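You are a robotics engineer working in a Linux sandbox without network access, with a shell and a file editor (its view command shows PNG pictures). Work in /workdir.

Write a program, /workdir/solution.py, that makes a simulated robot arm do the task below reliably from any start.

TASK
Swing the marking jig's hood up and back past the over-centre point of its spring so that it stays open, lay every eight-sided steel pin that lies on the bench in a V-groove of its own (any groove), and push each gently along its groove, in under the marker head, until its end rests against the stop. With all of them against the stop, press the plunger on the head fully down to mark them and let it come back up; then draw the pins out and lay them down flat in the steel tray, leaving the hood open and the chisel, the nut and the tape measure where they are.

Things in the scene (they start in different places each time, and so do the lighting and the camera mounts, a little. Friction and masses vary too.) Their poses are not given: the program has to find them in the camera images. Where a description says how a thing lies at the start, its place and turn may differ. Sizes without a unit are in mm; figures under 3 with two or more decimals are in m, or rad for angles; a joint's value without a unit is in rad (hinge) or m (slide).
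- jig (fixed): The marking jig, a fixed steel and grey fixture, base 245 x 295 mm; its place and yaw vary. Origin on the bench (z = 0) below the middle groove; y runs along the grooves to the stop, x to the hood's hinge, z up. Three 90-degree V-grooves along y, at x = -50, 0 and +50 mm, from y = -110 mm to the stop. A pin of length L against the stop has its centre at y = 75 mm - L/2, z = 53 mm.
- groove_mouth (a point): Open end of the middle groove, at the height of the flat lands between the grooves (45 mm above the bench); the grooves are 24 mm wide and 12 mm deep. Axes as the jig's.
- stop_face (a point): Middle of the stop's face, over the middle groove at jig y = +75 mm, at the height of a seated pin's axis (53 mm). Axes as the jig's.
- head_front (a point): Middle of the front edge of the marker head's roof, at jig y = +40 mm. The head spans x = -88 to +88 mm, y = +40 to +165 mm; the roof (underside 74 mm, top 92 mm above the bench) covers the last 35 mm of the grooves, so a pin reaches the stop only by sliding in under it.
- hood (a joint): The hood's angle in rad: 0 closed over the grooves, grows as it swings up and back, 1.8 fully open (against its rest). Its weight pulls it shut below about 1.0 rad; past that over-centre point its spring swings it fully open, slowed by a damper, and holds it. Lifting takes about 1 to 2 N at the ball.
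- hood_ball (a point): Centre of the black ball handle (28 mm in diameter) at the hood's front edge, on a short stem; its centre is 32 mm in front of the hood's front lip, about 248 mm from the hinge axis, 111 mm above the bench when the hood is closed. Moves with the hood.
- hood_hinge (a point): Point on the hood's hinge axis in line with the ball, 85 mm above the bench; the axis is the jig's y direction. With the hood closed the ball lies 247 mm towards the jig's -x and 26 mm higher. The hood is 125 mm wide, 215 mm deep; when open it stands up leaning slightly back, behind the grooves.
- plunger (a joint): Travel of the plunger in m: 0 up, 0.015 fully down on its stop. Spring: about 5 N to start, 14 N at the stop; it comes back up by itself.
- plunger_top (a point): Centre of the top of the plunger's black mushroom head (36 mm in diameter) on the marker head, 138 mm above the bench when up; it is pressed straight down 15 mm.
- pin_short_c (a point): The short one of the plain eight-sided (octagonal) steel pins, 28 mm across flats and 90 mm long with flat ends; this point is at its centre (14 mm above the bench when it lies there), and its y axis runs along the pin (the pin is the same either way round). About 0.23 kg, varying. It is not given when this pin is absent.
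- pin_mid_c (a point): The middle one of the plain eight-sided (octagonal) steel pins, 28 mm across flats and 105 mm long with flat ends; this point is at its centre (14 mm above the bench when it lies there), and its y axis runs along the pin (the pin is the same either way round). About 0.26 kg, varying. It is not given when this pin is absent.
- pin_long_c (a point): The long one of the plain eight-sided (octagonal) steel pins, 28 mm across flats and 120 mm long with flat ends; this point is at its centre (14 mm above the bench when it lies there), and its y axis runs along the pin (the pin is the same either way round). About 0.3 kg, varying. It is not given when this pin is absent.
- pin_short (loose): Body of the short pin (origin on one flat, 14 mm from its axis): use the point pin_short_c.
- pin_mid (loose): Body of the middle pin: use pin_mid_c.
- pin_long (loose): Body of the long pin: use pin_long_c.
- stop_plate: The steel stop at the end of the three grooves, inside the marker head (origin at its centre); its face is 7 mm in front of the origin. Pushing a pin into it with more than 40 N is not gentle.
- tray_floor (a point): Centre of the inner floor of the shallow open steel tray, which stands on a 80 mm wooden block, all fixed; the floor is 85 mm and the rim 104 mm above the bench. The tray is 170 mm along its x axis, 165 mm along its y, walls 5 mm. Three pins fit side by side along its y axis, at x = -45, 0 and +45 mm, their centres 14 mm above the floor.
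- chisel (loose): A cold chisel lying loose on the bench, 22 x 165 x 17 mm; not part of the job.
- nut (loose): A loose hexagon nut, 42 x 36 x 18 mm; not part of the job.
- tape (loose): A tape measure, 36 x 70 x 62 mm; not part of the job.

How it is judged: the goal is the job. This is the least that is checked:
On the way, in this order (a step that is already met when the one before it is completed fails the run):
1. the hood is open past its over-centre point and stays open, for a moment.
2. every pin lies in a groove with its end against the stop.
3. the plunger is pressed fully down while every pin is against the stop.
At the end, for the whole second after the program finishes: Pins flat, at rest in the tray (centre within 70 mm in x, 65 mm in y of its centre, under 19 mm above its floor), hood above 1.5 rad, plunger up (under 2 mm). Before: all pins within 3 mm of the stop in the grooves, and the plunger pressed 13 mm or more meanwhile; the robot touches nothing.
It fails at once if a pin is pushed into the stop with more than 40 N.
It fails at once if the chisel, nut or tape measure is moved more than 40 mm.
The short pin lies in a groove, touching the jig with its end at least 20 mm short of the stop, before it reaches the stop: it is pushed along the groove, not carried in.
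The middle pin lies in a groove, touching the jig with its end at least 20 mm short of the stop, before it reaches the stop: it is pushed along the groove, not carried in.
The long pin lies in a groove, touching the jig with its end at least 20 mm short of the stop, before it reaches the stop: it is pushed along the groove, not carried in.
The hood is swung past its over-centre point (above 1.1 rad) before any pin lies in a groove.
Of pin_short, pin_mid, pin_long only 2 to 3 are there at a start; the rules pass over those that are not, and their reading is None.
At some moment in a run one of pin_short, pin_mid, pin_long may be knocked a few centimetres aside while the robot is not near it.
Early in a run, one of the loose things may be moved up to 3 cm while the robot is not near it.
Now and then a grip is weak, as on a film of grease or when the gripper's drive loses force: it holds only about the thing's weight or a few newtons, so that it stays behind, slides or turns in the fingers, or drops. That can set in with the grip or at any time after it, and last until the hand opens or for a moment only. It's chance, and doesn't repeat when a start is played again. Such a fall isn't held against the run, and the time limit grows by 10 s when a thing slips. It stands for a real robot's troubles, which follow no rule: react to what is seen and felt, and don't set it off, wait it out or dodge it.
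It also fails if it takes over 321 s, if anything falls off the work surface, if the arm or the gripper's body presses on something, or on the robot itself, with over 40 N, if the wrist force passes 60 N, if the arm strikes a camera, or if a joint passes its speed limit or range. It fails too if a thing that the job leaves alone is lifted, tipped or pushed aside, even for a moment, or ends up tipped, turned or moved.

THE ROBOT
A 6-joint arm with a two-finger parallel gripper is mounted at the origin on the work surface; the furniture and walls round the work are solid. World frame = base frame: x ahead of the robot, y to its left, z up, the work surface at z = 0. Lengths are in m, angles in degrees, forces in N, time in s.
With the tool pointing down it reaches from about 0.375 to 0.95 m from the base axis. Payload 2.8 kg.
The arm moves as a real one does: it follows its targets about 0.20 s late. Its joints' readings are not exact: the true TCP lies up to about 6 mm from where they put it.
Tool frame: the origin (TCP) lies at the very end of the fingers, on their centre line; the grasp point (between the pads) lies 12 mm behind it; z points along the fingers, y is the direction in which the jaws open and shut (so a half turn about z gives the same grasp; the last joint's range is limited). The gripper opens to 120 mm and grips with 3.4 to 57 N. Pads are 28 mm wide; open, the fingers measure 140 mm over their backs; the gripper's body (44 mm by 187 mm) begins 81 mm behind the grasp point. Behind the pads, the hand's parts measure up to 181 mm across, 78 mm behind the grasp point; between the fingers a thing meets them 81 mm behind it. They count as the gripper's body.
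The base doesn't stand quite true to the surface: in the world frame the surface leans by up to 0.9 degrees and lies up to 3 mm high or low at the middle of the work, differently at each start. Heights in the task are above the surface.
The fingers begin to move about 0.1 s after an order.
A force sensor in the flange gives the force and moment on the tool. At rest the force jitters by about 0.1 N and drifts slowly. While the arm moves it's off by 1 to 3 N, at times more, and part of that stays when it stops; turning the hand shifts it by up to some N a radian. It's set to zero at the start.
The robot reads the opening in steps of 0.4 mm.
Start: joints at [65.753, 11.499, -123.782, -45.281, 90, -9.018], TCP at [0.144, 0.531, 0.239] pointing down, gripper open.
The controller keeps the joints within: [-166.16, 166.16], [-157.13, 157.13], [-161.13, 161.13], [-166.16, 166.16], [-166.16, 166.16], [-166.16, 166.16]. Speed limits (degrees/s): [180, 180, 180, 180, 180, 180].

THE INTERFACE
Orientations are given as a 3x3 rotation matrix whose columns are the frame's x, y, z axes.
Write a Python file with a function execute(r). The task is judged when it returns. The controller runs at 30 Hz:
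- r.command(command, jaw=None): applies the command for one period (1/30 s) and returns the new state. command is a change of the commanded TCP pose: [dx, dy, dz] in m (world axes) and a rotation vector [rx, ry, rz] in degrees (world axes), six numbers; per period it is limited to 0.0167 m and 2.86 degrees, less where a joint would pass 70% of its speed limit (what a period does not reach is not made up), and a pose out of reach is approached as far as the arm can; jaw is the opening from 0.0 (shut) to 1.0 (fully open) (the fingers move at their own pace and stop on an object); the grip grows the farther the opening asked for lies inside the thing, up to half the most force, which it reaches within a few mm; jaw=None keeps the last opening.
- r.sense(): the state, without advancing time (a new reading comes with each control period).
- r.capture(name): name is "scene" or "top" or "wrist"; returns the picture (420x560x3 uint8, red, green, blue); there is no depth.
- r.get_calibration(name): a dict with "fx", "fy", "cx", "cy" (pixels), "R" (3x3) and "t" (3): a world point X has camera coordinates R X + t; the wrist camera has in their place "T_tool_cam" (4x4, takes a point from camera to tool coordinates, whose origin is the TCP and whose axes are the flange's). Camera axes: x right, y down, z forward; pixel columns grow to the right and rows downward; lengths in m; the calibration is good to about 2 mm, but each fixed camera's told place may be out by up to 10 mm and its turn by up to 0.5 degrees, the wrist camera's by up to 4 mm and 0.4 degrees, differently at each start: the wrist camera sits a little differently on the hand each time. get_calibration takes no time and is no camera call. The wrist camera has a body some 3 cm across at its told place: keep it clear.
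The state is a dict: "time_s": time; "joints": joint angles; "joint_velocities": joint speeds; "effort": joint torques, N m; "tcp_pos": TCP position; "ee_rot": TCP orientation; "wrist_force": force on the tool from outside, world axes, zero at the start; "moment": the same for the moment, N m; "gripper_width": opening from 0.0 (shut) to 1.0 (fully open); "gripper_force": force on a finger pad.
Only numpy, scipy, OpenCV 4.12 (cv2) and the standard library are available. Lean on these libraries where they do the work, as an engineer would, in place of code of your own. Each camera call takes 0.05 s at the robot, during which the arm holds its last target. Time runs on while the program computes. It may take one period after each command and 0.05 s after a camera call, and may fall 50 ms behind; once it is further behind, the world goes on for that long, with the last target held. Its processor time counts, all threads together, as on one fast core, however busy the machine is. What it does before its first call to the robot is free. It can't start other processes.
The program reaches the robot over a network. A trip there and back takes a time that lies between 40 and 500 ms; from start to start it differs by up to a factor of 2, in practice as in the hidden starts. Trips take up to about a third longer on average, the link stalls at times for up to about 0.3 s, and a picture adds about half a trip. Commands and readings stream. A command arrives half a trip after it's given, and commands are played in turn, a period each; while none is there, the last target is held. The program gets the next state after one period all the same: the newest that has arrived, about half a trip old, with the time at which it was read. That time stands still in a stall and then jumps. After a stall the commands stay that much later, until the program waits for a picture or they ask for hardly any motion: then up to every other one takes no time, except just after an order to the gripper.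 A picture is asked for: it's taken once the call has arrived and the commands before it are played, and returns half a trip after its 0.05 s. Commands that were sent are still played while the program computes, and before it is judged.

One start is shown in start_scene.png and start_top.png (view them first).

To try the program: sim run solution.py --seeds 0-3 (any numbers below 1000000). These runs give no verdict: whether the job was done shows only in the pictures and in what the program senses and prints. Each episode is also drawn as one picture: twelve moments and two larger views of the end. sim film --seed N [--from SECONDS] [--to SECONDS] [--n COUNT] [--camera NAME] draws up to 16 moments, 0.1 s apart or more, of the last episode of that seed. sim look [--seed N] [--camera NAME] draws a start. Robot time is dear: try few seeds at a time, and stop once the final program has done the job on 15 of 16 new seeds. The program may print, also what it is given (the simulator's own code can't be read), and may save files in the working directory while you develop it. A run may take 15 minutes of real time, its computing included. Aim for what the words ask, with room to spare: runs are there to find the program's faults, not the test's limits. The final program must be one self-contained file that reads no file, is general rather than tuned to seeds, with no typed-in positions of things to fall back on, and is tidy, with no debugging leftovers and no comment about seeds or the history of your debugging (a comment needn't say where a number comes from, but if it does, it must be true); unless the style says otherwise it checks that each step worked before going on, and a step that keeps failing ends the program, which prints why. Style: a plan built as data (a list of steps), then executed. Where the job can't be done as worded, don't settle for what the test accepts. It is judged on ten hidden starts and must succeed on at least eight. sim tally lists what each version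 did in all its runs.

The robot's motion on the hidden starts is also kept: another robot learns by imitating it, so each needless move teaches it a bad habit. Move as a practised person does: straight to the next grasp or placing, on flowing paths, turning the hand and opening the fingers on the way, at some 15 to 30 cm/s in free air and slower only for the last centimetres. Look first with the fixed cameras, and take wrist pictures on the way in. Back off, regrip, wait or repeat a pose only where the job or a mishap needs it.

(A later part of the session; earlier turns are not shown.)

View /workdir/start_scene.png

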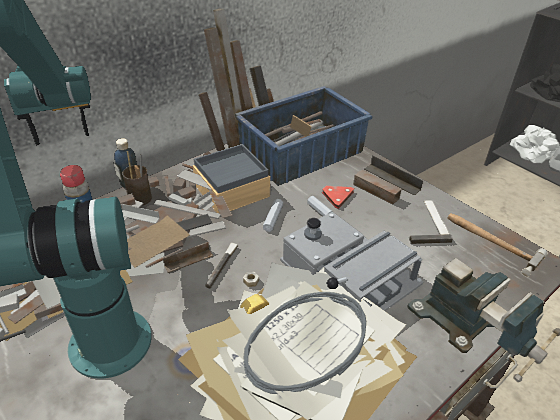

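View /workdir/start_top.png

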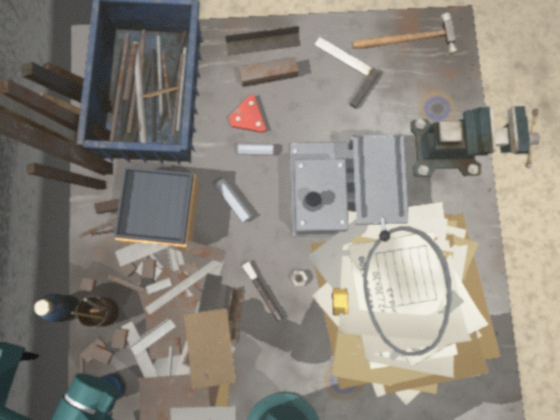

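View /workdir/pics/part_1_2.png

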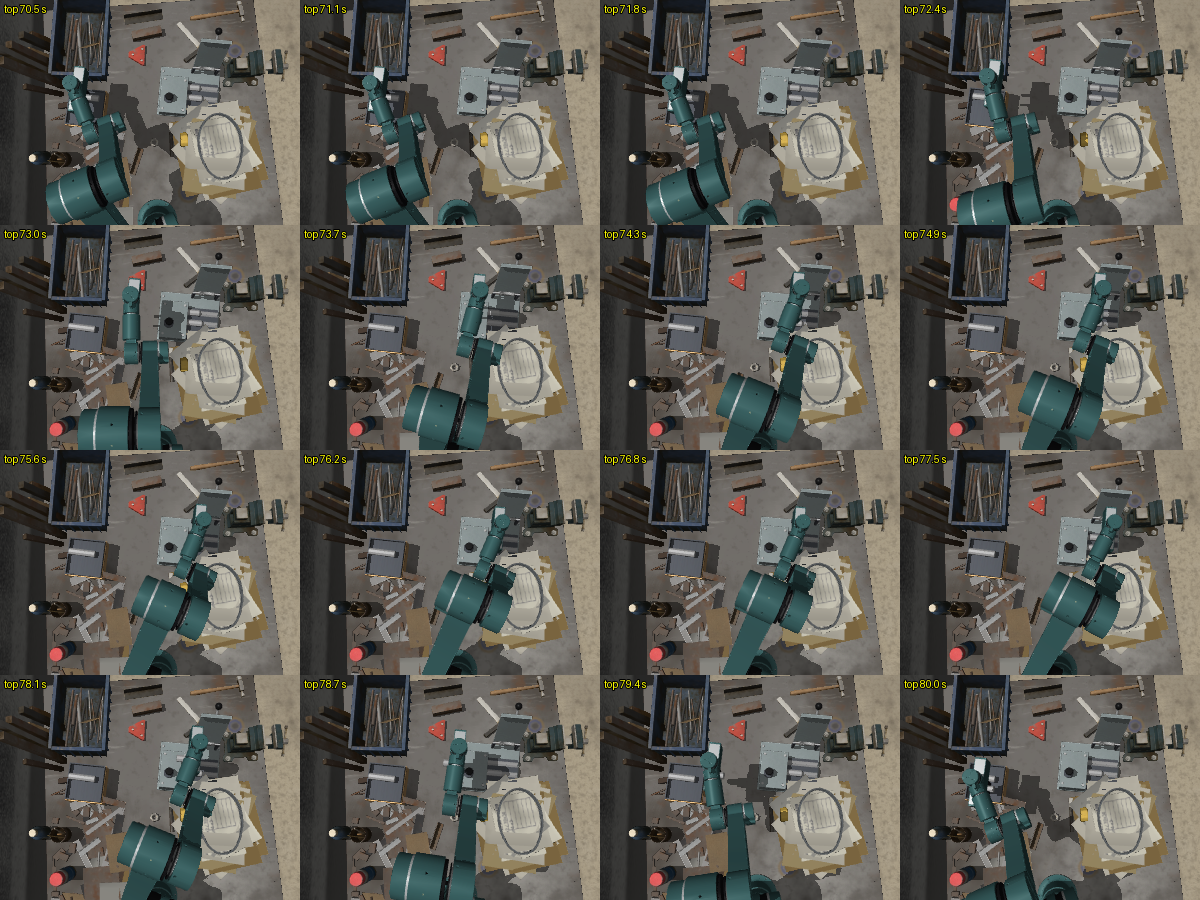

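```bash
cd /workdir && sim film --seed 2 --from 71.9 --to 73.4 --n 16 --camera top; python3 -c "
import cv2,numpy as np
a=cv2.imread('pics/part_2_2.png'); h,w=a.shape[0]//4,a.shape[1]//4
t=[cv2.resize(a[r*h+75:r*h+140,c*w+55:c*w+125],None,fx=5,fy=5,interpolation=cv2.INTER_CUBIC) for r in range(4) for c in range(4)]
cv2.imwrite('pics/z.png',np.vstack([np.hstack(t[i:i+4]) for i in range(0,16,4)]))"
```

View /workdir/pics/z.png

```text
picture: /workdir/pics/part_2_2.png
```

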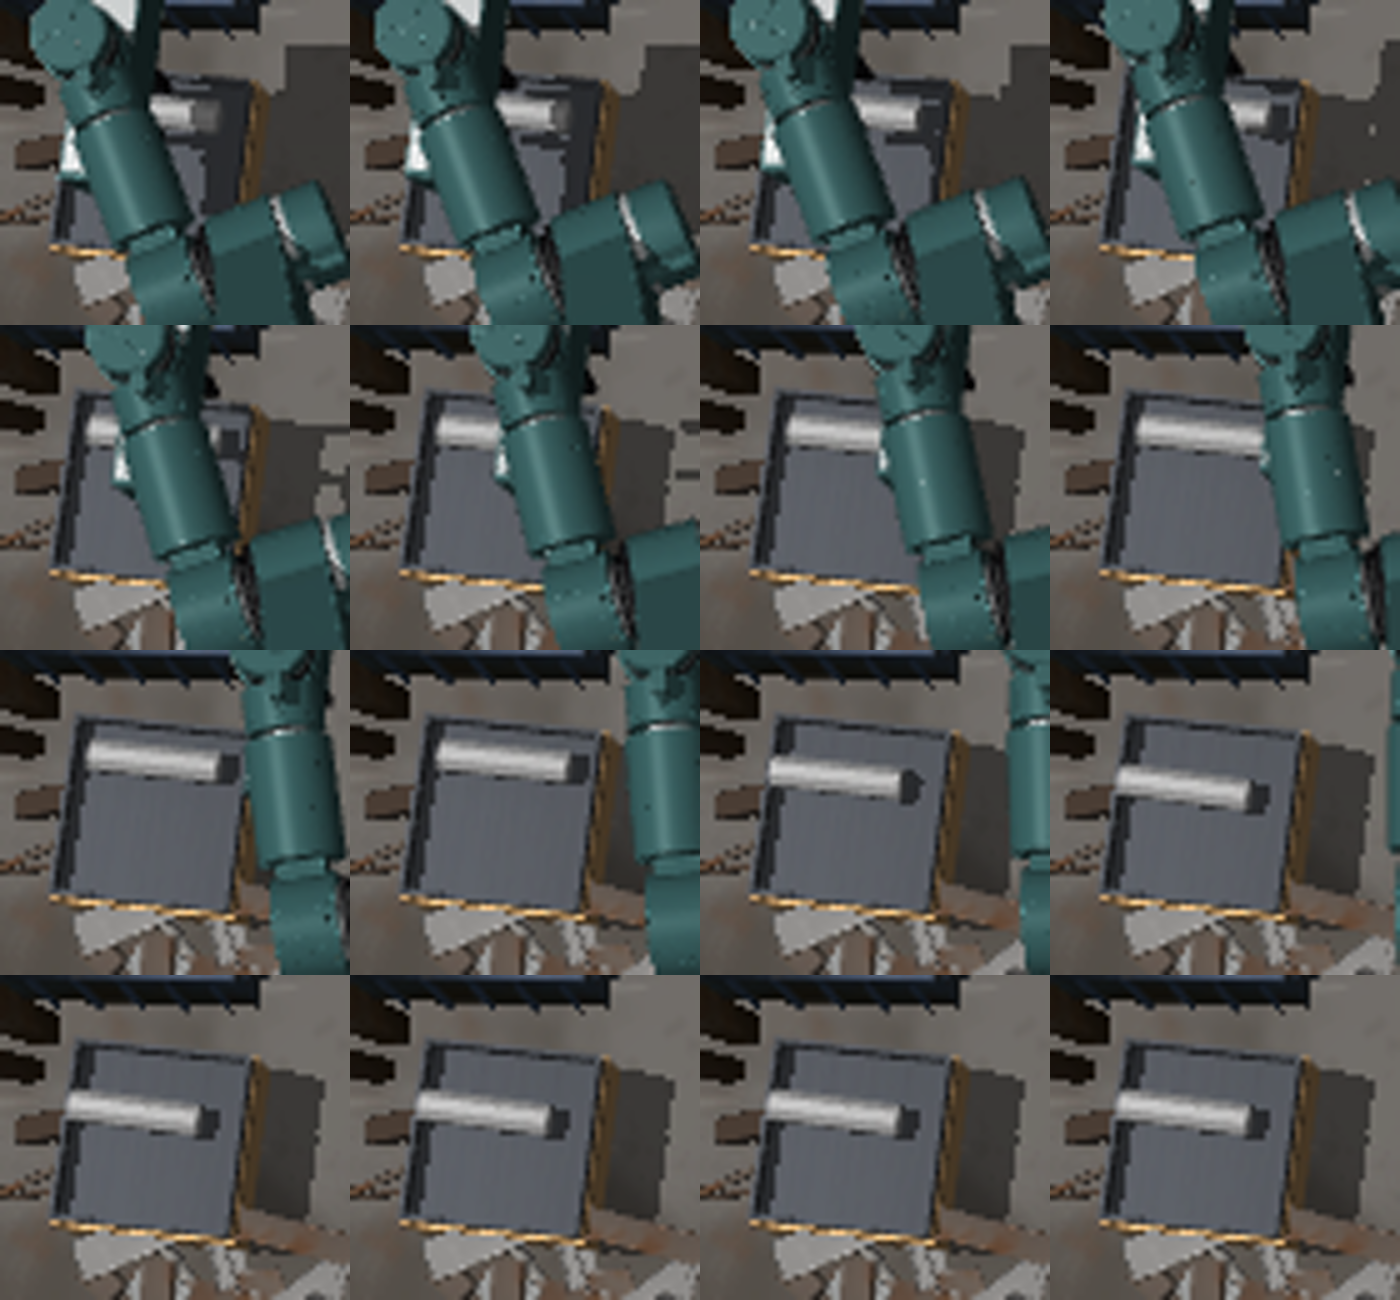

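```bash
cd /workdir/dev && cp ../data/r2.pkl ../data/r903.pkl && cp p1_vision.py p1.bak && cp p2_task.py p2.bak && cat > e14.py <<'E'
from ed import *
v.block('''    @cached_property
    def steel(self)''','''    @cached_property
    def not_bench''','')
v.block('def pin_score(','def find_held_pin','''def edge_score(views, length, poses, tolerance):
    """How well a pin's edges show at each pose. Sides and ends must both show: many things have long edges."""
    return np.mean([np.sqrt(view.match(pin_edges(length, ends=False), poses, tolerance)
                            * view.match(pin_edges(length, sides=False), poses, tolerance)) for view in views], 0)


CROSS_SECTION = mm((0, 0, 14), (0, 22, 4), (0, -22, 4))  # a pin's top flat, and the ground on either side


def lighter(top, left, right):
    return np.clip((top - np.maximum(left, right)) / 0.2, 0, 1)


def bare_score(views, length, poses, tolerance):
    """How much like a bare pin each pose looks: its edges, and a top that is lighter than its sides from end to end."""
    stations = np.outer(np.r_[np.linspace(-0.46, 0.46, 8) * length, -length / 2 - 0.008, length / 2 + 0.008], (1, 0, 0))
    points = apply_each(poses, (CROSS_SECTION[:, None] + stations).reshape(-1, 3))
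    fill = 0
    for view in views:
        pixel = view.pixel(view.project(points))
        light, seen = lighter(*np.split(view.brightness.take(pixel), 3, 1)), view.clear.take(pixel[:, :10])
        fill += (light * seen)[:, :8].sum(1) / np.maximum(seen[:, :8].sum(1), 5) - 0.4 * (light * seen)[:, 8:].sum(1)
    return 0.65 * edge_score(views, length, poses, tolerance) + 0.35 * fill / len(views)


def best_sighting(views, length, guesses, spread, score=edge_score):
    """The best of the guessed poses of a pin, refined."""
    T = fit(views, pin_edges(length), guesses[score(views, length, guesses, 4.0).argmax()], spread)
    return Sighting(score(views, length, T[None], 2.5)[0], T, length)


''')
v.block('''    h = np.float32(view.homogeneous(lines - view.eye))[:, :, None]''','''    total = ndimage.uniform_filter1d''','''    shades = []
    for offset in CROSS_SECTION:
        h = np.float32(view.homogeneous(lines + (R @ offset)[:, None] - view.eye))[:, :, None] + steps * direction[:, :, None]
        pixel = view.pixel(h[..., :2] / np.maximum(h[..., 2:], 1e-3))
        shades.append(view.brightness.take(pixel) * np.where(view.clear.take(pixel) | (offset[1] != 0), 1, 0))
    total = total / edges_seen.sum(2)[..., None] + 0.6 * lighter(*shades)
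''')
v('''        shades.append(view.brightness.take(pixel) * np.where(view.clear.take(pixel) | (offset[1] != 0), 1, 0))''',
'''        shades.append(view.brightness.take(pixel) * (view.clear.take(pixel) | (offset[1] != 0)))''')
v('(total > 0.15))','(total > 0.4))')
v('yaws, across, along = np.arange(0, 180, 3), span(radius, 2 * MM), span(radius + 0.042, 6 * MM)','yaws, across, along = np.arange(0, 180, 3), span(radius, 2.5 * MM), span(radius + 0.04, 8 * MM)')
v('uniform_filter1d(total, 15,','uniform_filter1d(total, 11,')
v('(5, 5, 13)','(5, 5, 11)')
v('tuple(peaks.T)])[:40]]','tuple(peaks.T)])[:12]]')
v('''            if fallen and not stands_out(view, T, lengths[0]):
                continue
''','')
v('scores = pin_score(views, length, guesses, 3.0)','scores = bare_score(views, length, guesses, 3.0)')
v('''        if possible(T[None], length)[0] and (not fallen or stands_out(views[-1], T, length)):
            fine.append(Sighting(pin_score(views, length, T[None], 2.0)[0], T, length))''','''        if possible(T[None], length)[0]:
            fine.append(Sighting(bare_score(views, length, T[None], 2.5)[0], T, length))''')
v('''    A fallen pin may lie tilted, and among things that have edges like its own.''','''    A fallen pin may lie tilted.''')
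t('''nudges(span(6, 2), span(4, 2)), (3, 2, 2, 0.3, 1, 2))''','''nudges(span(6, 2), span(4, 2)), (3, 2, 2, 0.3, 1, 2),
                             bare_score if groove is None else edge_score)''')
E
python3 e14.py; cat > t14.py <<'E'
exec(open('p1_vision.py').read()+open('p2_task.py').read())
import pickle,time,sys
from util import save,grid
np.set_printoptions(precision=0,suppress=True)
def desc(T): return np.r_[T[:3,3]*1e3,Rotation.from_matrix(T[:3,:3]).as_euler('xyz',degrees=True)]
def setup(seed):
    L=pickle.load(open('../data/r%s.pkl'%seed,'rb')); P=L['pics']
    i0,cam,_,_,J=[e for e in L['ev'] if e[2]=='SHUT_JIG' and P[e[0]][0]=='wrist'][0]
    s=P[i0][3]; mount=np.linalg.inv(pose(s['tcp_pos'],s['ee_rot']))@cam
    sc=Scene(View(P[1][1],P[1][2],np.linalg.inv(pose(P[1][2]['t'],P[1][2]['R'])))); C=J@np.linalg.inv(sc.jig)
    sc.jig=([J]+[e[4] for e in L['ev'] if e[2]=='OPEN_JIG'])[-1]; sc.tray=([C@sc.tray]+[e[4] for e in L['ev'] if e[2]=='TRAY' and e[0]>1])[-1]; sc.crate=C@sc.crate; sc.hood=1.8; sc.pins=[]
    def view(i):
        s=P[i][3]; hand=pose(s['tcp_pos'],s['ee_rot']); v=View(P[i][1],P[i][2],hand@mount); w=s['gripper_width']*.12
        for b in hand_boxes(w): v.cover(apply(hand,box_corners(b)))
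        if .025<w<.033: v.cover(apply(hand,box_corners(mm((-62,-15,-20),(45,15,10)))))
        return sc.only(v,None),hand
    return P,sc,view
if __name__=='__main__':
  ims=[]
  for seed,idx in eval(sys.argv[1]):
    P,sc,view=setup(seed)
    for i in idx:
        if P[i][0]!='wrist': continue
        v,hand=view(i); S=[]; t0=time.process_time()
        for h in (18,62,105): S+=find_pins([v],sc.at_height(apply(hand,mm(30,-25,0)),h*MM),.15,PIN_LENGTHS,sc.resting(None),4,True)
        S=[s for s in separate(S) if s.score>.35]; im=P[i][1].copy()
        print(seed,i,'%.1fs'%(time.process_time()-t0),' | '.join('%.2f %s %d'%(s.score,desc(s.pose)[[2,4]],s.length*1e3) for s in S))
        for s in S:
            e=pin_edges(s.length)
            for u in v.project(apply(s.pose,e.points[e.visible(local(s.pose,v.eye)[None])[0]])): cv2.circle(im,tuple((u+.5).astype(int).tolist()),1,(255,0,0),-1)
            cv2.putText(im,'%.2f'%s.score,tuple((v.project(s.pose[:3,3])-(18,0)).astype(int).tolist()),0,.55,(0,160,0),2)
        cv2.putText(im,'%d %d'%(seed,i),(5,410),0,.7,(255,255,0),2); ims.append(im)
  save('z',grid(ims,4))
E
python3 t14.py "[(903,(14,16,17,18,19,21,22,24,25,26,27,30,31)),(11,(9,13,18))]"
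```

View /workdir/pics/z.png

```text
903 14 1.6s 0.81 [106.  -1.] 105 | 0.48 [24.  0.] 105 | 0.46 [57. -1.] 105 | 0.39 [76. 32.] 90 | 0.37 [114.  -2.] 120
903 16 2.4s 0.55 [52. -8.] 120 | 0.47 [108.  -7.] 90 | 0.45 [34. -9.] 105 | 0.45 [118.  41.] 90 | 0.42 [76. 18.] 105 | 0.37 [61. -0.] 120
903 17 2.3s 0.83 [106.  -2.] 120 | 0.71 [104.  -1.] 90 | 0.40 [77. 23.] 90 | 0.39 [72. 10.] 90 | 0.35 [ 28. -10.] 90
903 18 1.9s 0.91 [95. -6.] 105 | 0.78 [103.   6.] 90 | 0.75 [103. -13.] 105 | 0.49 [69. -9.] 105 | 0.41 [ 27. -16.] 90 | 0.39 [52. 39.] 105
903 19 1.9s 0.93 [96. -6.] 105 | 0.76 [102.   6.] 90 | 0.47 [76. -8.] 105
903 21 1.7s 0.91 [100.  -2.] 90 | 0.87 [100.  -6.] 105 | 0.47 [72. 17.] 105 | 0.39 [32. -1.] 90 | 0.36 [ 8. -0.] 105 | 0.36 [56. 39.] 90
903 22 1.5s 0.91 [101.   0.] 90 | 0.86 [100.  -0.] 105 | 0.41 [16. -8.] 120
903 24 1.8s 0.84 [105.  -5.] 105 | 0.78 [101.  -1.] 90 | 0.47 [69.  8.] 105 | 0.42 [57. 40.] 105
903 25 1.7s 0.84 [101.  -0.] 105 | 0.82 [101.  -1.] 90
903 27 2.5s 0.93 [101.  -6.] 105 | 0.91 [100.  -2.] 90 | 0.41 [ 24. -16.] 105 | 0.41 [68.  8.] 120 | 0.37 [64.  1.] 90 | 0.35 [24. -0.] 90
903 30 2.0s 0.64 [105.   2.] 120 | 0.56 [73. -9.] 120 | 0.52 [117.   8.] 120 | 0.52 [30. 17.] 90 | 0.50 [50. -7.] 90 | 0.42 [29.  7.] 105
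903 31 1.2s 0.42 [15. -0.] 90
11 9 1.1s 0.92 [100.  -2.] 90 | 0.87 [53.  2.] 105 | 0.79 [49.  1.] 105
11 13 1.2s 0.74 [52. -0.] 90 | 0.65 [103.   5.] 105 | 0.65 [66.  2.] 120
11 18 1.2s 0.76 [13. -6.] 105 | 0.52 [106.  -2.] 90 | 0.36 [104.   1.] 120
```

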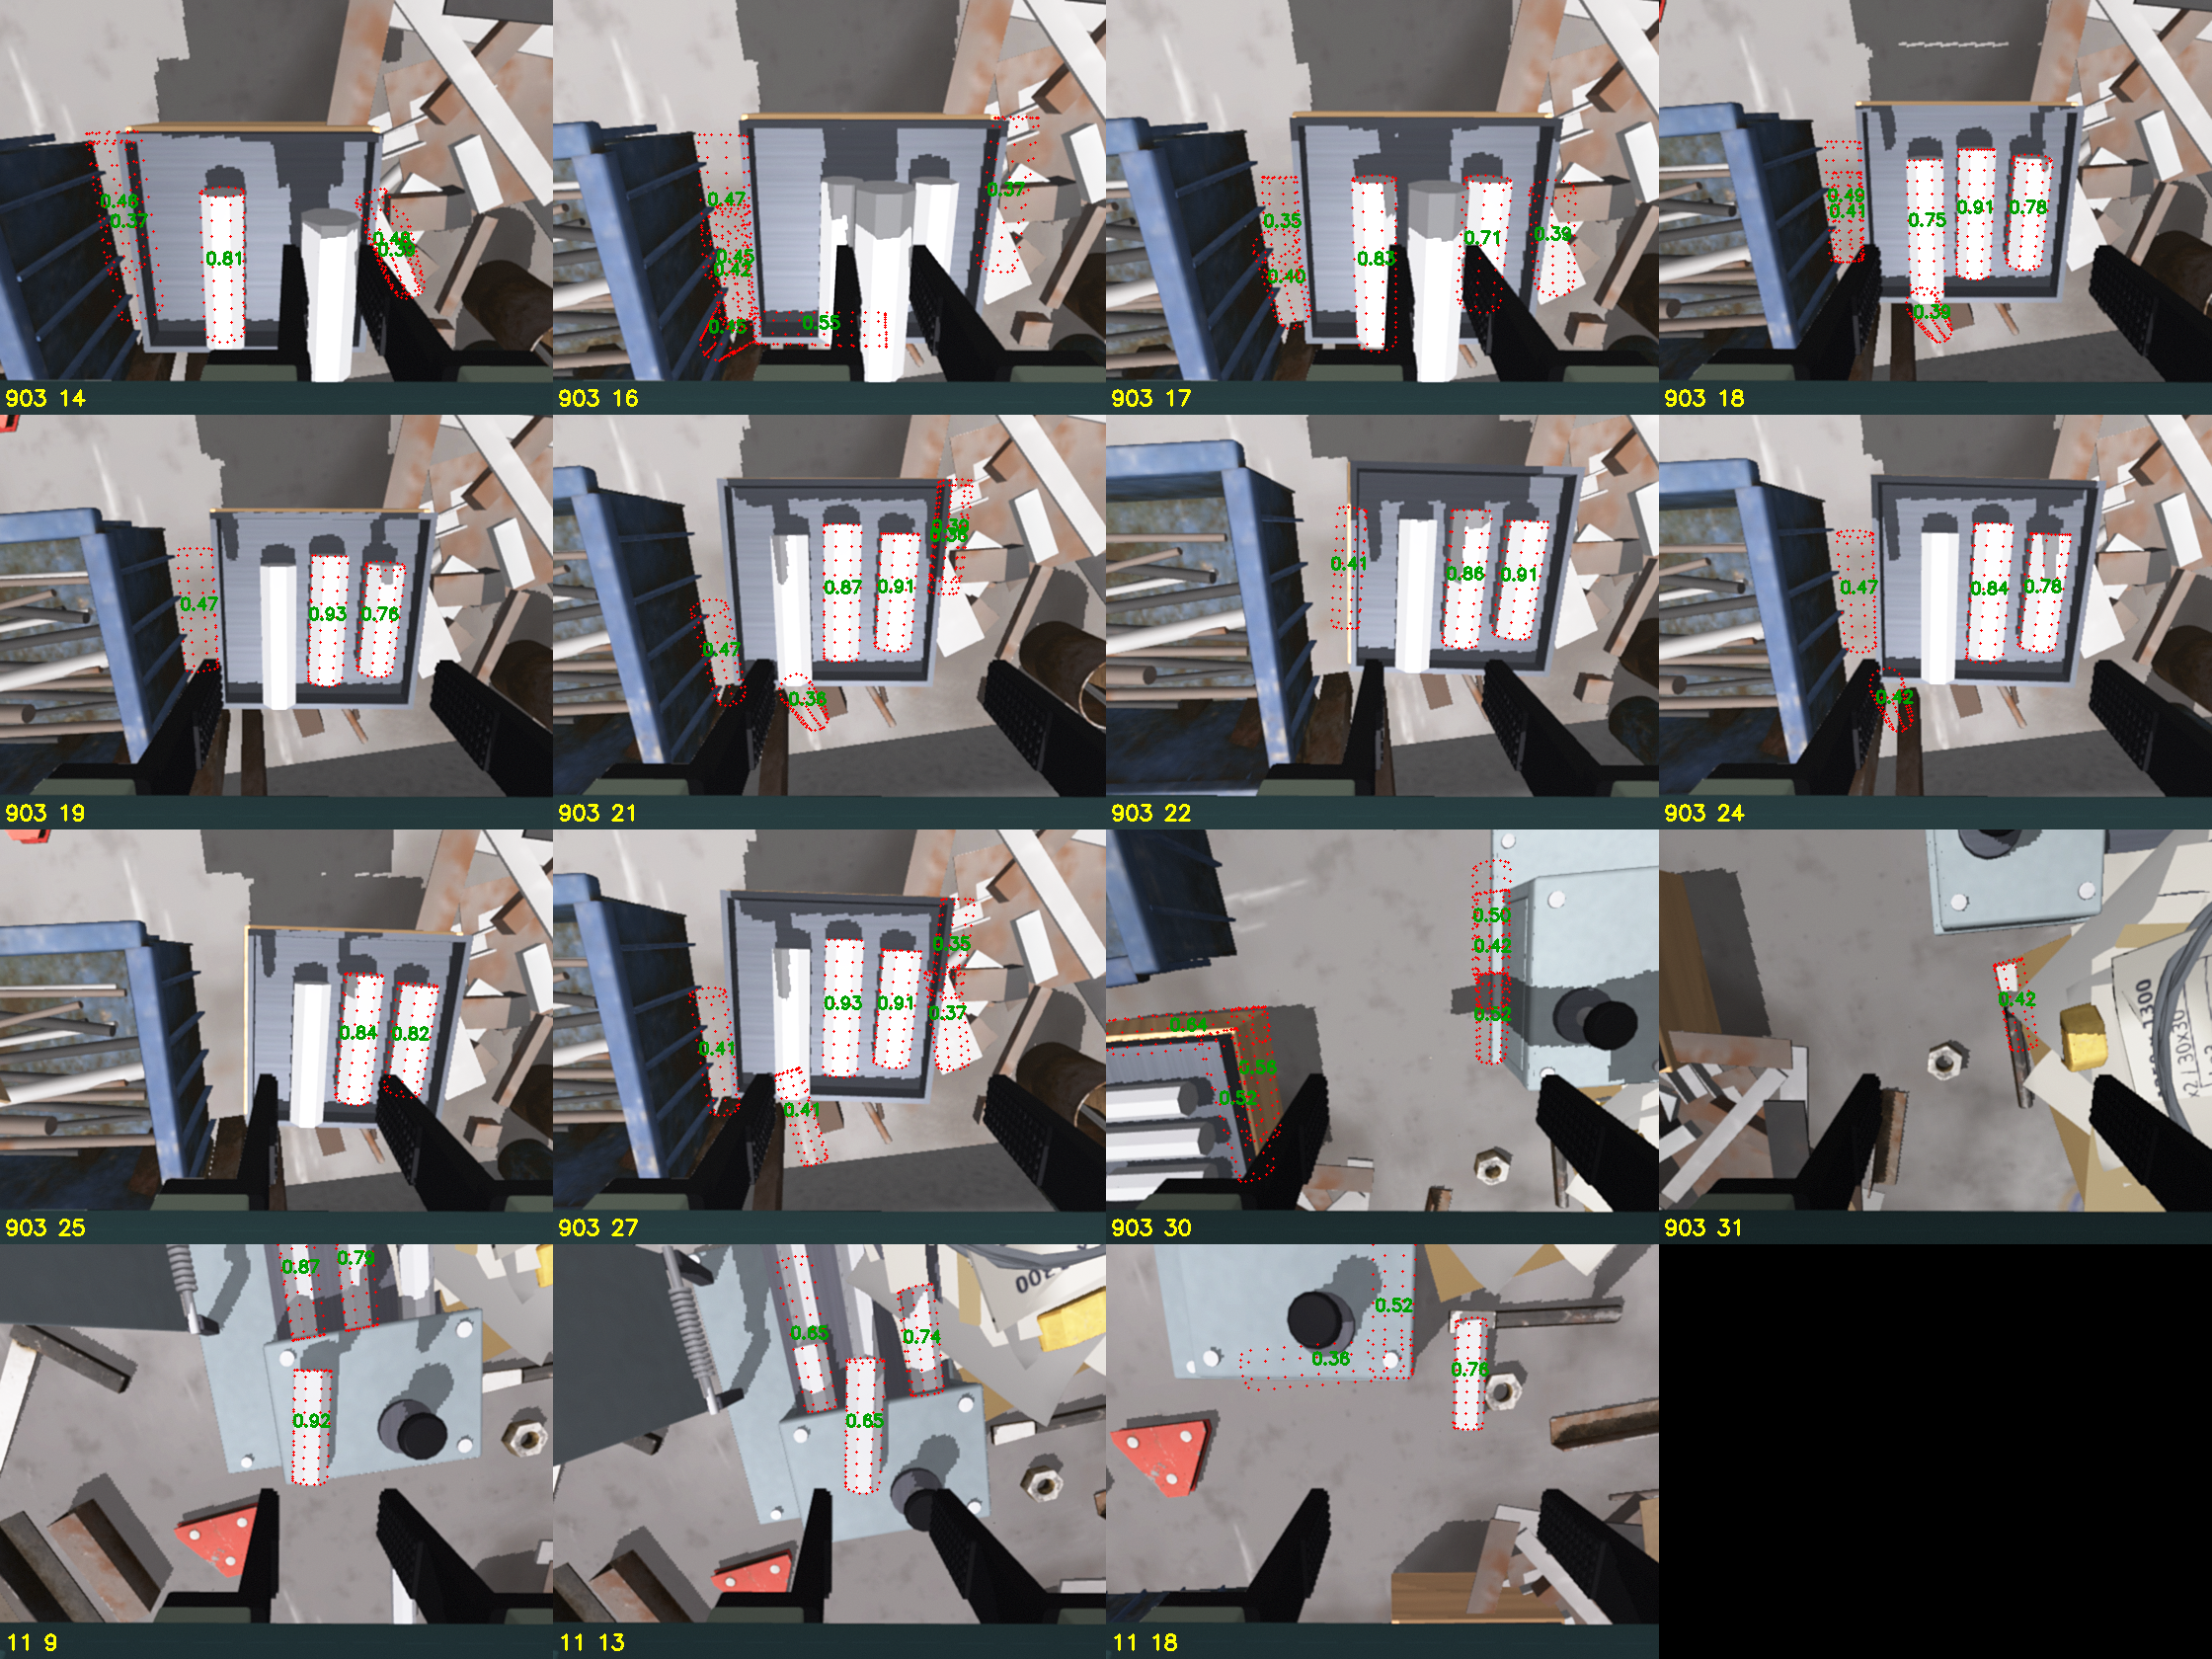

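```bash
cd /workdir/dev && cat > e15.py <<'E'
from ed import *
t.block('    def resting(self','    def free_grooves','''    def resting(self, pin):
        """A test of the poses in which pin could lie: clear of other things, and borne at both halves.

        Poses along a groove are left to find_pins_in_grooves, since an empty groove looks much like a pin.
        """
        def possible(poses, length):
            axis = axis_points(length)
            x, y, z = local(self.jig, apply_each(poses, axis)).transpose(2, 0, 1)
            gaps = np.minimum(self.gaps(poses, axis, self.others(pin)), z)
            along_groove = (abs(x[..., None] - GROOVES).max(1).min(1) < 0.011) & (y[:, 3] < ROOF_Y) & (z[:, 3] < 0.09)
            borne = np.maximum(gaps[:, :4].min(1), gaps[:, 3:].min(1)) < PIN_RADIUS + 0.008
            return (gaps.min(1) > 0.005) & borne & ~along_groove
        return possible

''')
E
python3 e15.py; cat > t15.py <<'E'
exec(open('t14.py').read().split("if __name__")[0])
P,sc,view=setup(903)
def slot(x,l): return Pin(sc.tray@pose(mm(x,0,99),turn('z',-90)),l,'exactly')
A=slot(45,.12); B=slot(-45,.09); C=slot(-7,.105)
V={}
for i in (14,16,17,18,19,21,22,24,25,27):
    sc.pins=[A]+[B]*(i>14)+[C]*(i>17); v,h=view(i); v=View(P[i][1],P[i][2],v.camera); 
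    w=P[i][3]['gripper_width']*.12
    for b in hand_boxes(w): v.cover(apply(h,box_corners(b)))
    if w<.033: v.cover(apply(h,box_corners(mm((-60,-14,-19),(46,14,9)))))
    V[i]=v; out=[]
    for p in sc.pins:
        t0=time.process_time(); s=sc.sight_again(v,p); q=Pin(s.pose,p.length,'exactly')
        out.append('%.2f %s %s %.2fs'%(s.score,desc(np.linalg.inv(sc.tray)@s.pose)[[0,1,2,4]],sc.in_tray(q),time.process_time()-t0))
        if p is A and i==18: first=s
    print(i,' | '.join(out))
for j in (21,22,25):
    r=find_pins([sc.only(V[18],A),V[j]],first.pose[:3,3],.02,[.12],sc.resting(A),3,True); print([(round(s.score,2),desc(np.linalg.inv(sc.tray)@s.pose)) for s in r])
    A2=Pin(r[0].pose,.12,'exactly'); sc.pins=[A2,B,C]; g=sc.plan_grasp(A2,h); print('  grasp',g and (desc(np.linalg.inv(A2.pose)@g[0]@FACE_DOWN),g[1])); sc.pins=[A,B,C]
E
python3 t15.py; python3 t14.py "[(11,range(2,24)),(8,range(2,24)),(9,range(2,9)),(6,range(2,12)),(5,range(2,8))]" | cut -c1-170
```

```text
14 0.77 [ 19.  18. 107. -12.] False 0.26s
16 0.05 [ 41.   0. 100.   1.] True 0.45s | 0.71 [-43.   1.  99.   0.] True 0.18s
17 0.83 [ 33.  19. 108. -12.] False 0.41s | 0.71 [-44.   1.  99.   0.] True 0.24s
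18 0.37 [42.  1. 99.  0.] True 0.42s | 0.85 [-49.   0. 101.   0.] True 0.24s | 0.91 [ -6.   1. 101.   0.] True 0.07s
19 0.58 [ 34.  11. 104.  -3.] True 0.34s | 0.81 [-49.  -0. 100.  -0.] True 0.24s | 0.86 [ -6.   1. 100.   0.] True 0.06s
21 0.67 [ 32.   4. 106. -14.] False 0.34s | 0.91 [-49.  -0. 101.   1.] True 0.24s | 0.92 [ -7.   1. 101.   0.] True 0.06s
22 0.29 [41.  2. 99.  0.] True 0.34s | 0.91 [-48.  -1. 100.  -0.] True 0.25s | 0.87 [ -5.   0. 100.   0.] True 0.07s
24 0.29 [41. -0. 99. -0.] True 0.34s | 0.78 [-49.   1. 101.   0.] True 0.24s | 0.84 [ -6.   2. 100.   0.] True 0.06s
25 0.32 [ 41.  -0. 100.   0.] True 0.34s | 0.81 [-48.  -1. 100.   0.] True 0.25s | 0.84 [ -5.  -0. 101.   0.] True 0.06s
27 0.62 [ 32.  12. 106.   9.] False 0.34s | 0.90 [-49.  -0. 101.   1.] True 0.24s | 0.92 [ -7.   1. 101.   0.] True 0.07s
[(np.float64(0.63), array([ 34.,  12., 100.,  -1.,  -1.,  91.]))]
  grasp None
[(np.float64(0.29), array([55.,  2., 96., -1.,  0., 91.]))]
  grasp (array([  0.,  -6.,  -5.,   0.,   0., 180.]), np.float64(0.05))
[(np.float64(0.69), array([ 34.,  13., 103.,   1.,  -2.,  90.]))]
  grasp None
11 2 1.3s 0.48 [103.  -1.] 120 | 0.41 [4. 1.] 90 | 0.40 [64.  8.] 120
11 3 1.2s 0.44 [ 49. -34.] 90 | 0.43 [107.  -8.] 105 | 0.37 [60. 15.] 105
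11 4 1.2s 0.55 [63. -1.] 90 | 0.50 [ 49. -40.] 105
11 5 1.2s 0.94 [8. 0.] 105 | 0.90 [ 9. -1.] 120 | 0.62 [71.  1.] 90 | 0.45 [98. -1.] 105
11 6 1.1s 0.60 [52. -0.] 120 | 0.50 [107.   7.] 90 | 0.45 [64.  9.] 105 | 0.44 [ 91. -40.] 120
11 7 1.5s 0.96 [ 7. -2.] 90 | 0.94 [ 8. -0.] 105 | 0.39 [ 91. -39.] 105
11 8 1.2s 0.93 [102.   0.] 90 | 0.57 [49. -0.] 90 | 0.38 [49. -0.] 90
11 9 1.2s 0.92 [100.  -2.] 90 | 0.54 [57.  8.] 90 | 0.42 [61. -8.] 90 | 0.37 [16. 15.] 105
11 10 1.6s 0.55 [53. -0.] 90 | 0.54 [ 98. -32.] 105 | 0.41 [ 21. -16.] 105
11 11 1.8s 0.94 [ 9. -1.] 105 | 0.58 [72.  8.] 90
11 12 1.3s 0.72 [100.  -7.] 105 | 0.46 [65. -8.] 105 | 0.36 [60.  8.] 90 | 0.35 [99.  0.] 120
11 13 1.2s 0.65 [103.   5.] 105 | 0.48 [65. 16.] 90
11 14 2.2s 0.58 [91. 31.] 90 | 0.49 [108. -32.] 105 | 0.45 [60.  9.] 90 | 0.43 [8. 0.] 120 | 0.39 [20.  1.] 105
11 15 1.6s 0.53 [110.  -7.] 120 | 0.45 [90. -6.] 90 | 0.41 [16. -7.] 90 | 0.39 [ 71. -33.] 120 | 0.36 [ 48. -33.] 105 | 0.35 [26. 32.] 90
11 16 1.3s 0.50 [56. -0.] 90 | 0.50 [96. -7.] 105 | 0.38 [60. -0.] 90 | 0.37 [12.  7.] 90 | 0.37 [60. -0.] 120
11 17 1.6s 0.60 [92. -0.] 120 | 0.52 [67. -8.] 90 | 0.43 [3. 0.] 90 | 0.42 [106.  -1.] 90 | 0.41 [102. -15.] 90
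11 18 1.2s 0.76 [13. -6.] 105 | 0.52 [106.  -2.] 90 | 0.38 [103.   8.] 90
11 19 1.2s 0.80 [14.  2.] 105 | 0.48 [111. -15.] 120 | 0.36 [99. -1.] 105
11 20 1.2s 0.85 [10. -3.] 105 | 0.50 [100.   0.] 105 | 0.42 [114.   9.] 105
11 21 1.3s 0.87 [12.  7.] 120 | 0.50 [110. -14.] 105 | 0.47 [102.   8.] 105
11 22 2.0s 0.73 [99. -8.] 105 | 0.53 [ 28. -17.] 90 | 0.46 [ 72. -23.] 105 | 0.46 [95. -9.] 105 | 0.44 [110.   1.] 105 | 0.37 [ 7. -0.] 120
11 23 1.8s 0.94 [93. -1.] 90 | 0.93 [91. -4.] 120 | 0.90 [97. -5.] 105 | 0.42 [71. -0.] 105 | 0.35 [ 60. -22.] 90
8 2 1.4s 0.54 [4. 0.] 90 | 0.50 [28. 11.] 90 | 0.38 [51. -0.] 120
8 3 1.3s 0.55 [ 28. -17.] 90 | 0.50 [ 65. -17.] 90 | 0.48 [12.  8.] 120
8 4 1.1s 0.62 [65. -8.] 90 | 0.57 [65.  6.] 105 | 0.50 [ 52. -33.] 90 | 0.41 [ 90. -15.] 90
8 5 1.7s 0.86 [12.  5.] 90 | 0.84 [16.  0.] 105 | 0.54 [107.  -8.] 120 | 0.44 [ 52. -41.] 90
8 6 1.2s 0.57 [56. -8.] 105 | 0.49 [28.  7.] 120 | 0.45 [106.  -1.] 105 | 0.44 [103.   0.] 105
8 7 2.1s 0.71 [16.  7.] 120 | 0.51 [113.   7.] 105 | 0.50 [92. -1.] 90
8 8 1.8s 0.79 [17.  2.] 120 | 0.37 [95.  9.] 90 | 0.37 [49. 40.] 90
8 9 1.7s 0.72 [16. -6.] 120 | 0.46 [12.  9.] 90 | 0.44 [100. -40.] 120 | 0.42 [91.  7.] 90
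8 10 1.5s 0.50 [106.   9.] 120 | 0.49 [95. -1.] 120 | 0.43 [64. -1.] 120 | 0.42 [64. -0.] 90 | 0.39 [58.  8.] 90
8 11 1.4s 0.80 [ 9. -0.] 105 | 0.47 [92.  1.] 120
8 12 1.4s 0.71 [58.  8.] 90 | 0.54 [106.  -6.] 90 | 0.53 [59.  8.] 90 | 0.44 [ 92. -39.] 120
8 13 1.4s 0.57 [97.  1.] 105 | 0.53 [14.  6.] 105 | 0.52 [52.  0.] 120
8 14 2.2s 0.61 [113. -23.] 120 | 0.50 [67. 40.] 90
8 15 1.4s 0.57 [64. 19.] 90 | 0.49 [111.  15.] 90 | 0.47 [56.  7.] 120
8 16 1.6s 0.91 [97.  0.] 90 | 0.51 [54. -8.] 90 | 0.48 [17. -8.] 120 | 0.44 [101.   9.] 120 | 0.38 [73.  1.] 120
8 17 1.9s 0.35 [25.  1.] 120
8 18 1.4s 0.86 [13. -1.] 105 | 0.37 [62. -8.] 105
8 19 1.6s 0.85 [18.  1.] 105
8 20 1.4s 0.83 [23. 15.] 105 | 0.51 [13. -0.] 90 | 0.41 [109. -10.] 105
8 21 1.9s 0.91 [96. -0.] 90 | 0.52 [117.   2.] 120 | 0.48 [ 61. -25.] 120 | 0.45 [66. -8.] 105 | 0.36 [ 9. -0.] 90
8 22 2.2s 0.90 [95. -7.] 90 | 0.56 [115.  -1.] 120 | 0.43 [66. -0.] 90 | 0.38 [ 70. -10.] 120
8 23 1.7s 0.93 [95. -4.] 105 | 0.91 [97. -6.] 90 | 0.75 [101.  -2.] 120 | 0.48 [ 67. -16.] 90
9 2 1.6s 0.55 [104.  -3.] 90 | 0.46 [16. -1.] 105 | 0.43 [49.  0.] 120 | 0.41 [29. 14.] 90 | 0.36 [74. 23.] 120
9 3 1.2s 0.67 [16.  5.] 90 | 0.60 [66. -1.] 105 | 0.46 [ 17. -16.] 90 | 0.42 [ 96. -14.] 90 | 0.39 [104.   1.] 90
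9 4 1.4s 0.97 [9. 0.] 105 | 0.93 [ 9. -2.] 90 | 0.78 [12. -1.] 120 | 0.37 [105.   0.] 120
9 5 1.6s 0.56 [57.  7.] 120 | 0.44 [29.  8.] 120 | 0.42 [60. -8.] 90 | 0.40 [91. 24.] 90 | 0.38 [12. -0.] 90
9 6 1.7s 0.94 [ 8. -1.] 120 | 0.93 [ 8. -0.] 105 | 0.51 [93.  7.] 90 | 0.37 [74. -0.] 120
9 7 1.3s 0.70 [55.  5.] 90 | 0.53 [24.  8.] 105 | 0.49 [55.  1.] 105 | 0.40 [100.   0.] 120
9 8 1.7s 0.92 [ 7. -2.] 105 | 0.76 [75. -0.] 120 | 0.47 [110. -31.] 90 | 0.36 [15.  8.] 105
6 2 1.4s 0.51 [53. -2.] 120 | 0.50 [105.  17.] 90
6 3 1.0s 0.52 [14.  1.] 105 | 0.47 [ 22. -15.] 90 | 0.47 [101.   8.] 90 | 0.43 [ 53. -32.] 120
6 4 1.0s 0.48 [94.  0.] 90 | 0.42 [16.  9.] 90
6 5 1.2s 0.48 [11.  1.] 90 | 0.41 [13. -1.] 90 | 0.39 [ 8. -1.] 90
6 6 1.7s 0.61 [49. -1.] 120 | 0.58 [75.  8.] 90 | 0.53 [18. -0.] 105 | 0.49 [104.   0.] 105
6 7 1.2s 0.91 [13. -1.] 105 | 0.81 [16.  0.] 105 | 0.55 [92.  8.] 90 | 0.51 [56.  2.] 90
6 8 1.4s 0.59 [66.  6.] 90 | 0.55 [21. -1.] 90 | 0.54 [104.  -0.] 105 | 0.53 [48.  7.] 105 | 0.42 [100.  -1.] 90
6 9 1.1s 0.90 [13. -0.] 90
6 10 1.4s 0.54 [66. -7.] 90 | 0.44 [100.   0.] 105 | 0.43 [55.  7.] 105 | 0.38 [30. 17.] 90
6 11 2.0s 0.54 [109.  -8.] 90 | 0.49 [ 73. -24.] 90 | 0.44 [ 61. -15.] 120
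5 2 1.2s 0.51 [ 52. -16.] 90 | 0.49 [101.  -9.] 120 | 0.47 [11. -7.] 90 | 0.44 [ 8. -9.] 90 | 0.42 [48. -8.] 90
5 3 1.0s 0.52 [ 8. -8.] 105 | 0.50 [60.  9.] 105 | 0.47 [ 44. -24.] 90 | 0.41 [ 20. -25.] 90 | 0.40 [ 96. -24.] 105
5 4 1.0s 0.49 [96.  1.] 105 | 0.48 [13. -7.] 105 | 0.45 [45.  0.] 90
5 5 1.2s 0.82 [12. -0.] 105 | 0.55 [96. -0.] 105 | 0.52 [ 5. -1.] 90 | 0.39 [100.  -0.] 90
5 6 1.2s 0.93 [10. -6.] 105 | 0.85 [13. -0.] 120 | 0.42 [100.  -7.] 90
5 7 1.3s 0.59 [59.  5.] 105 | 0.52 [96.  0.] 105 | 0.50 [16.  9.] 90 | 0.43 [58. -2.] 105
<string>:325: RuntimeWarning: invalid value encountered in divide
```

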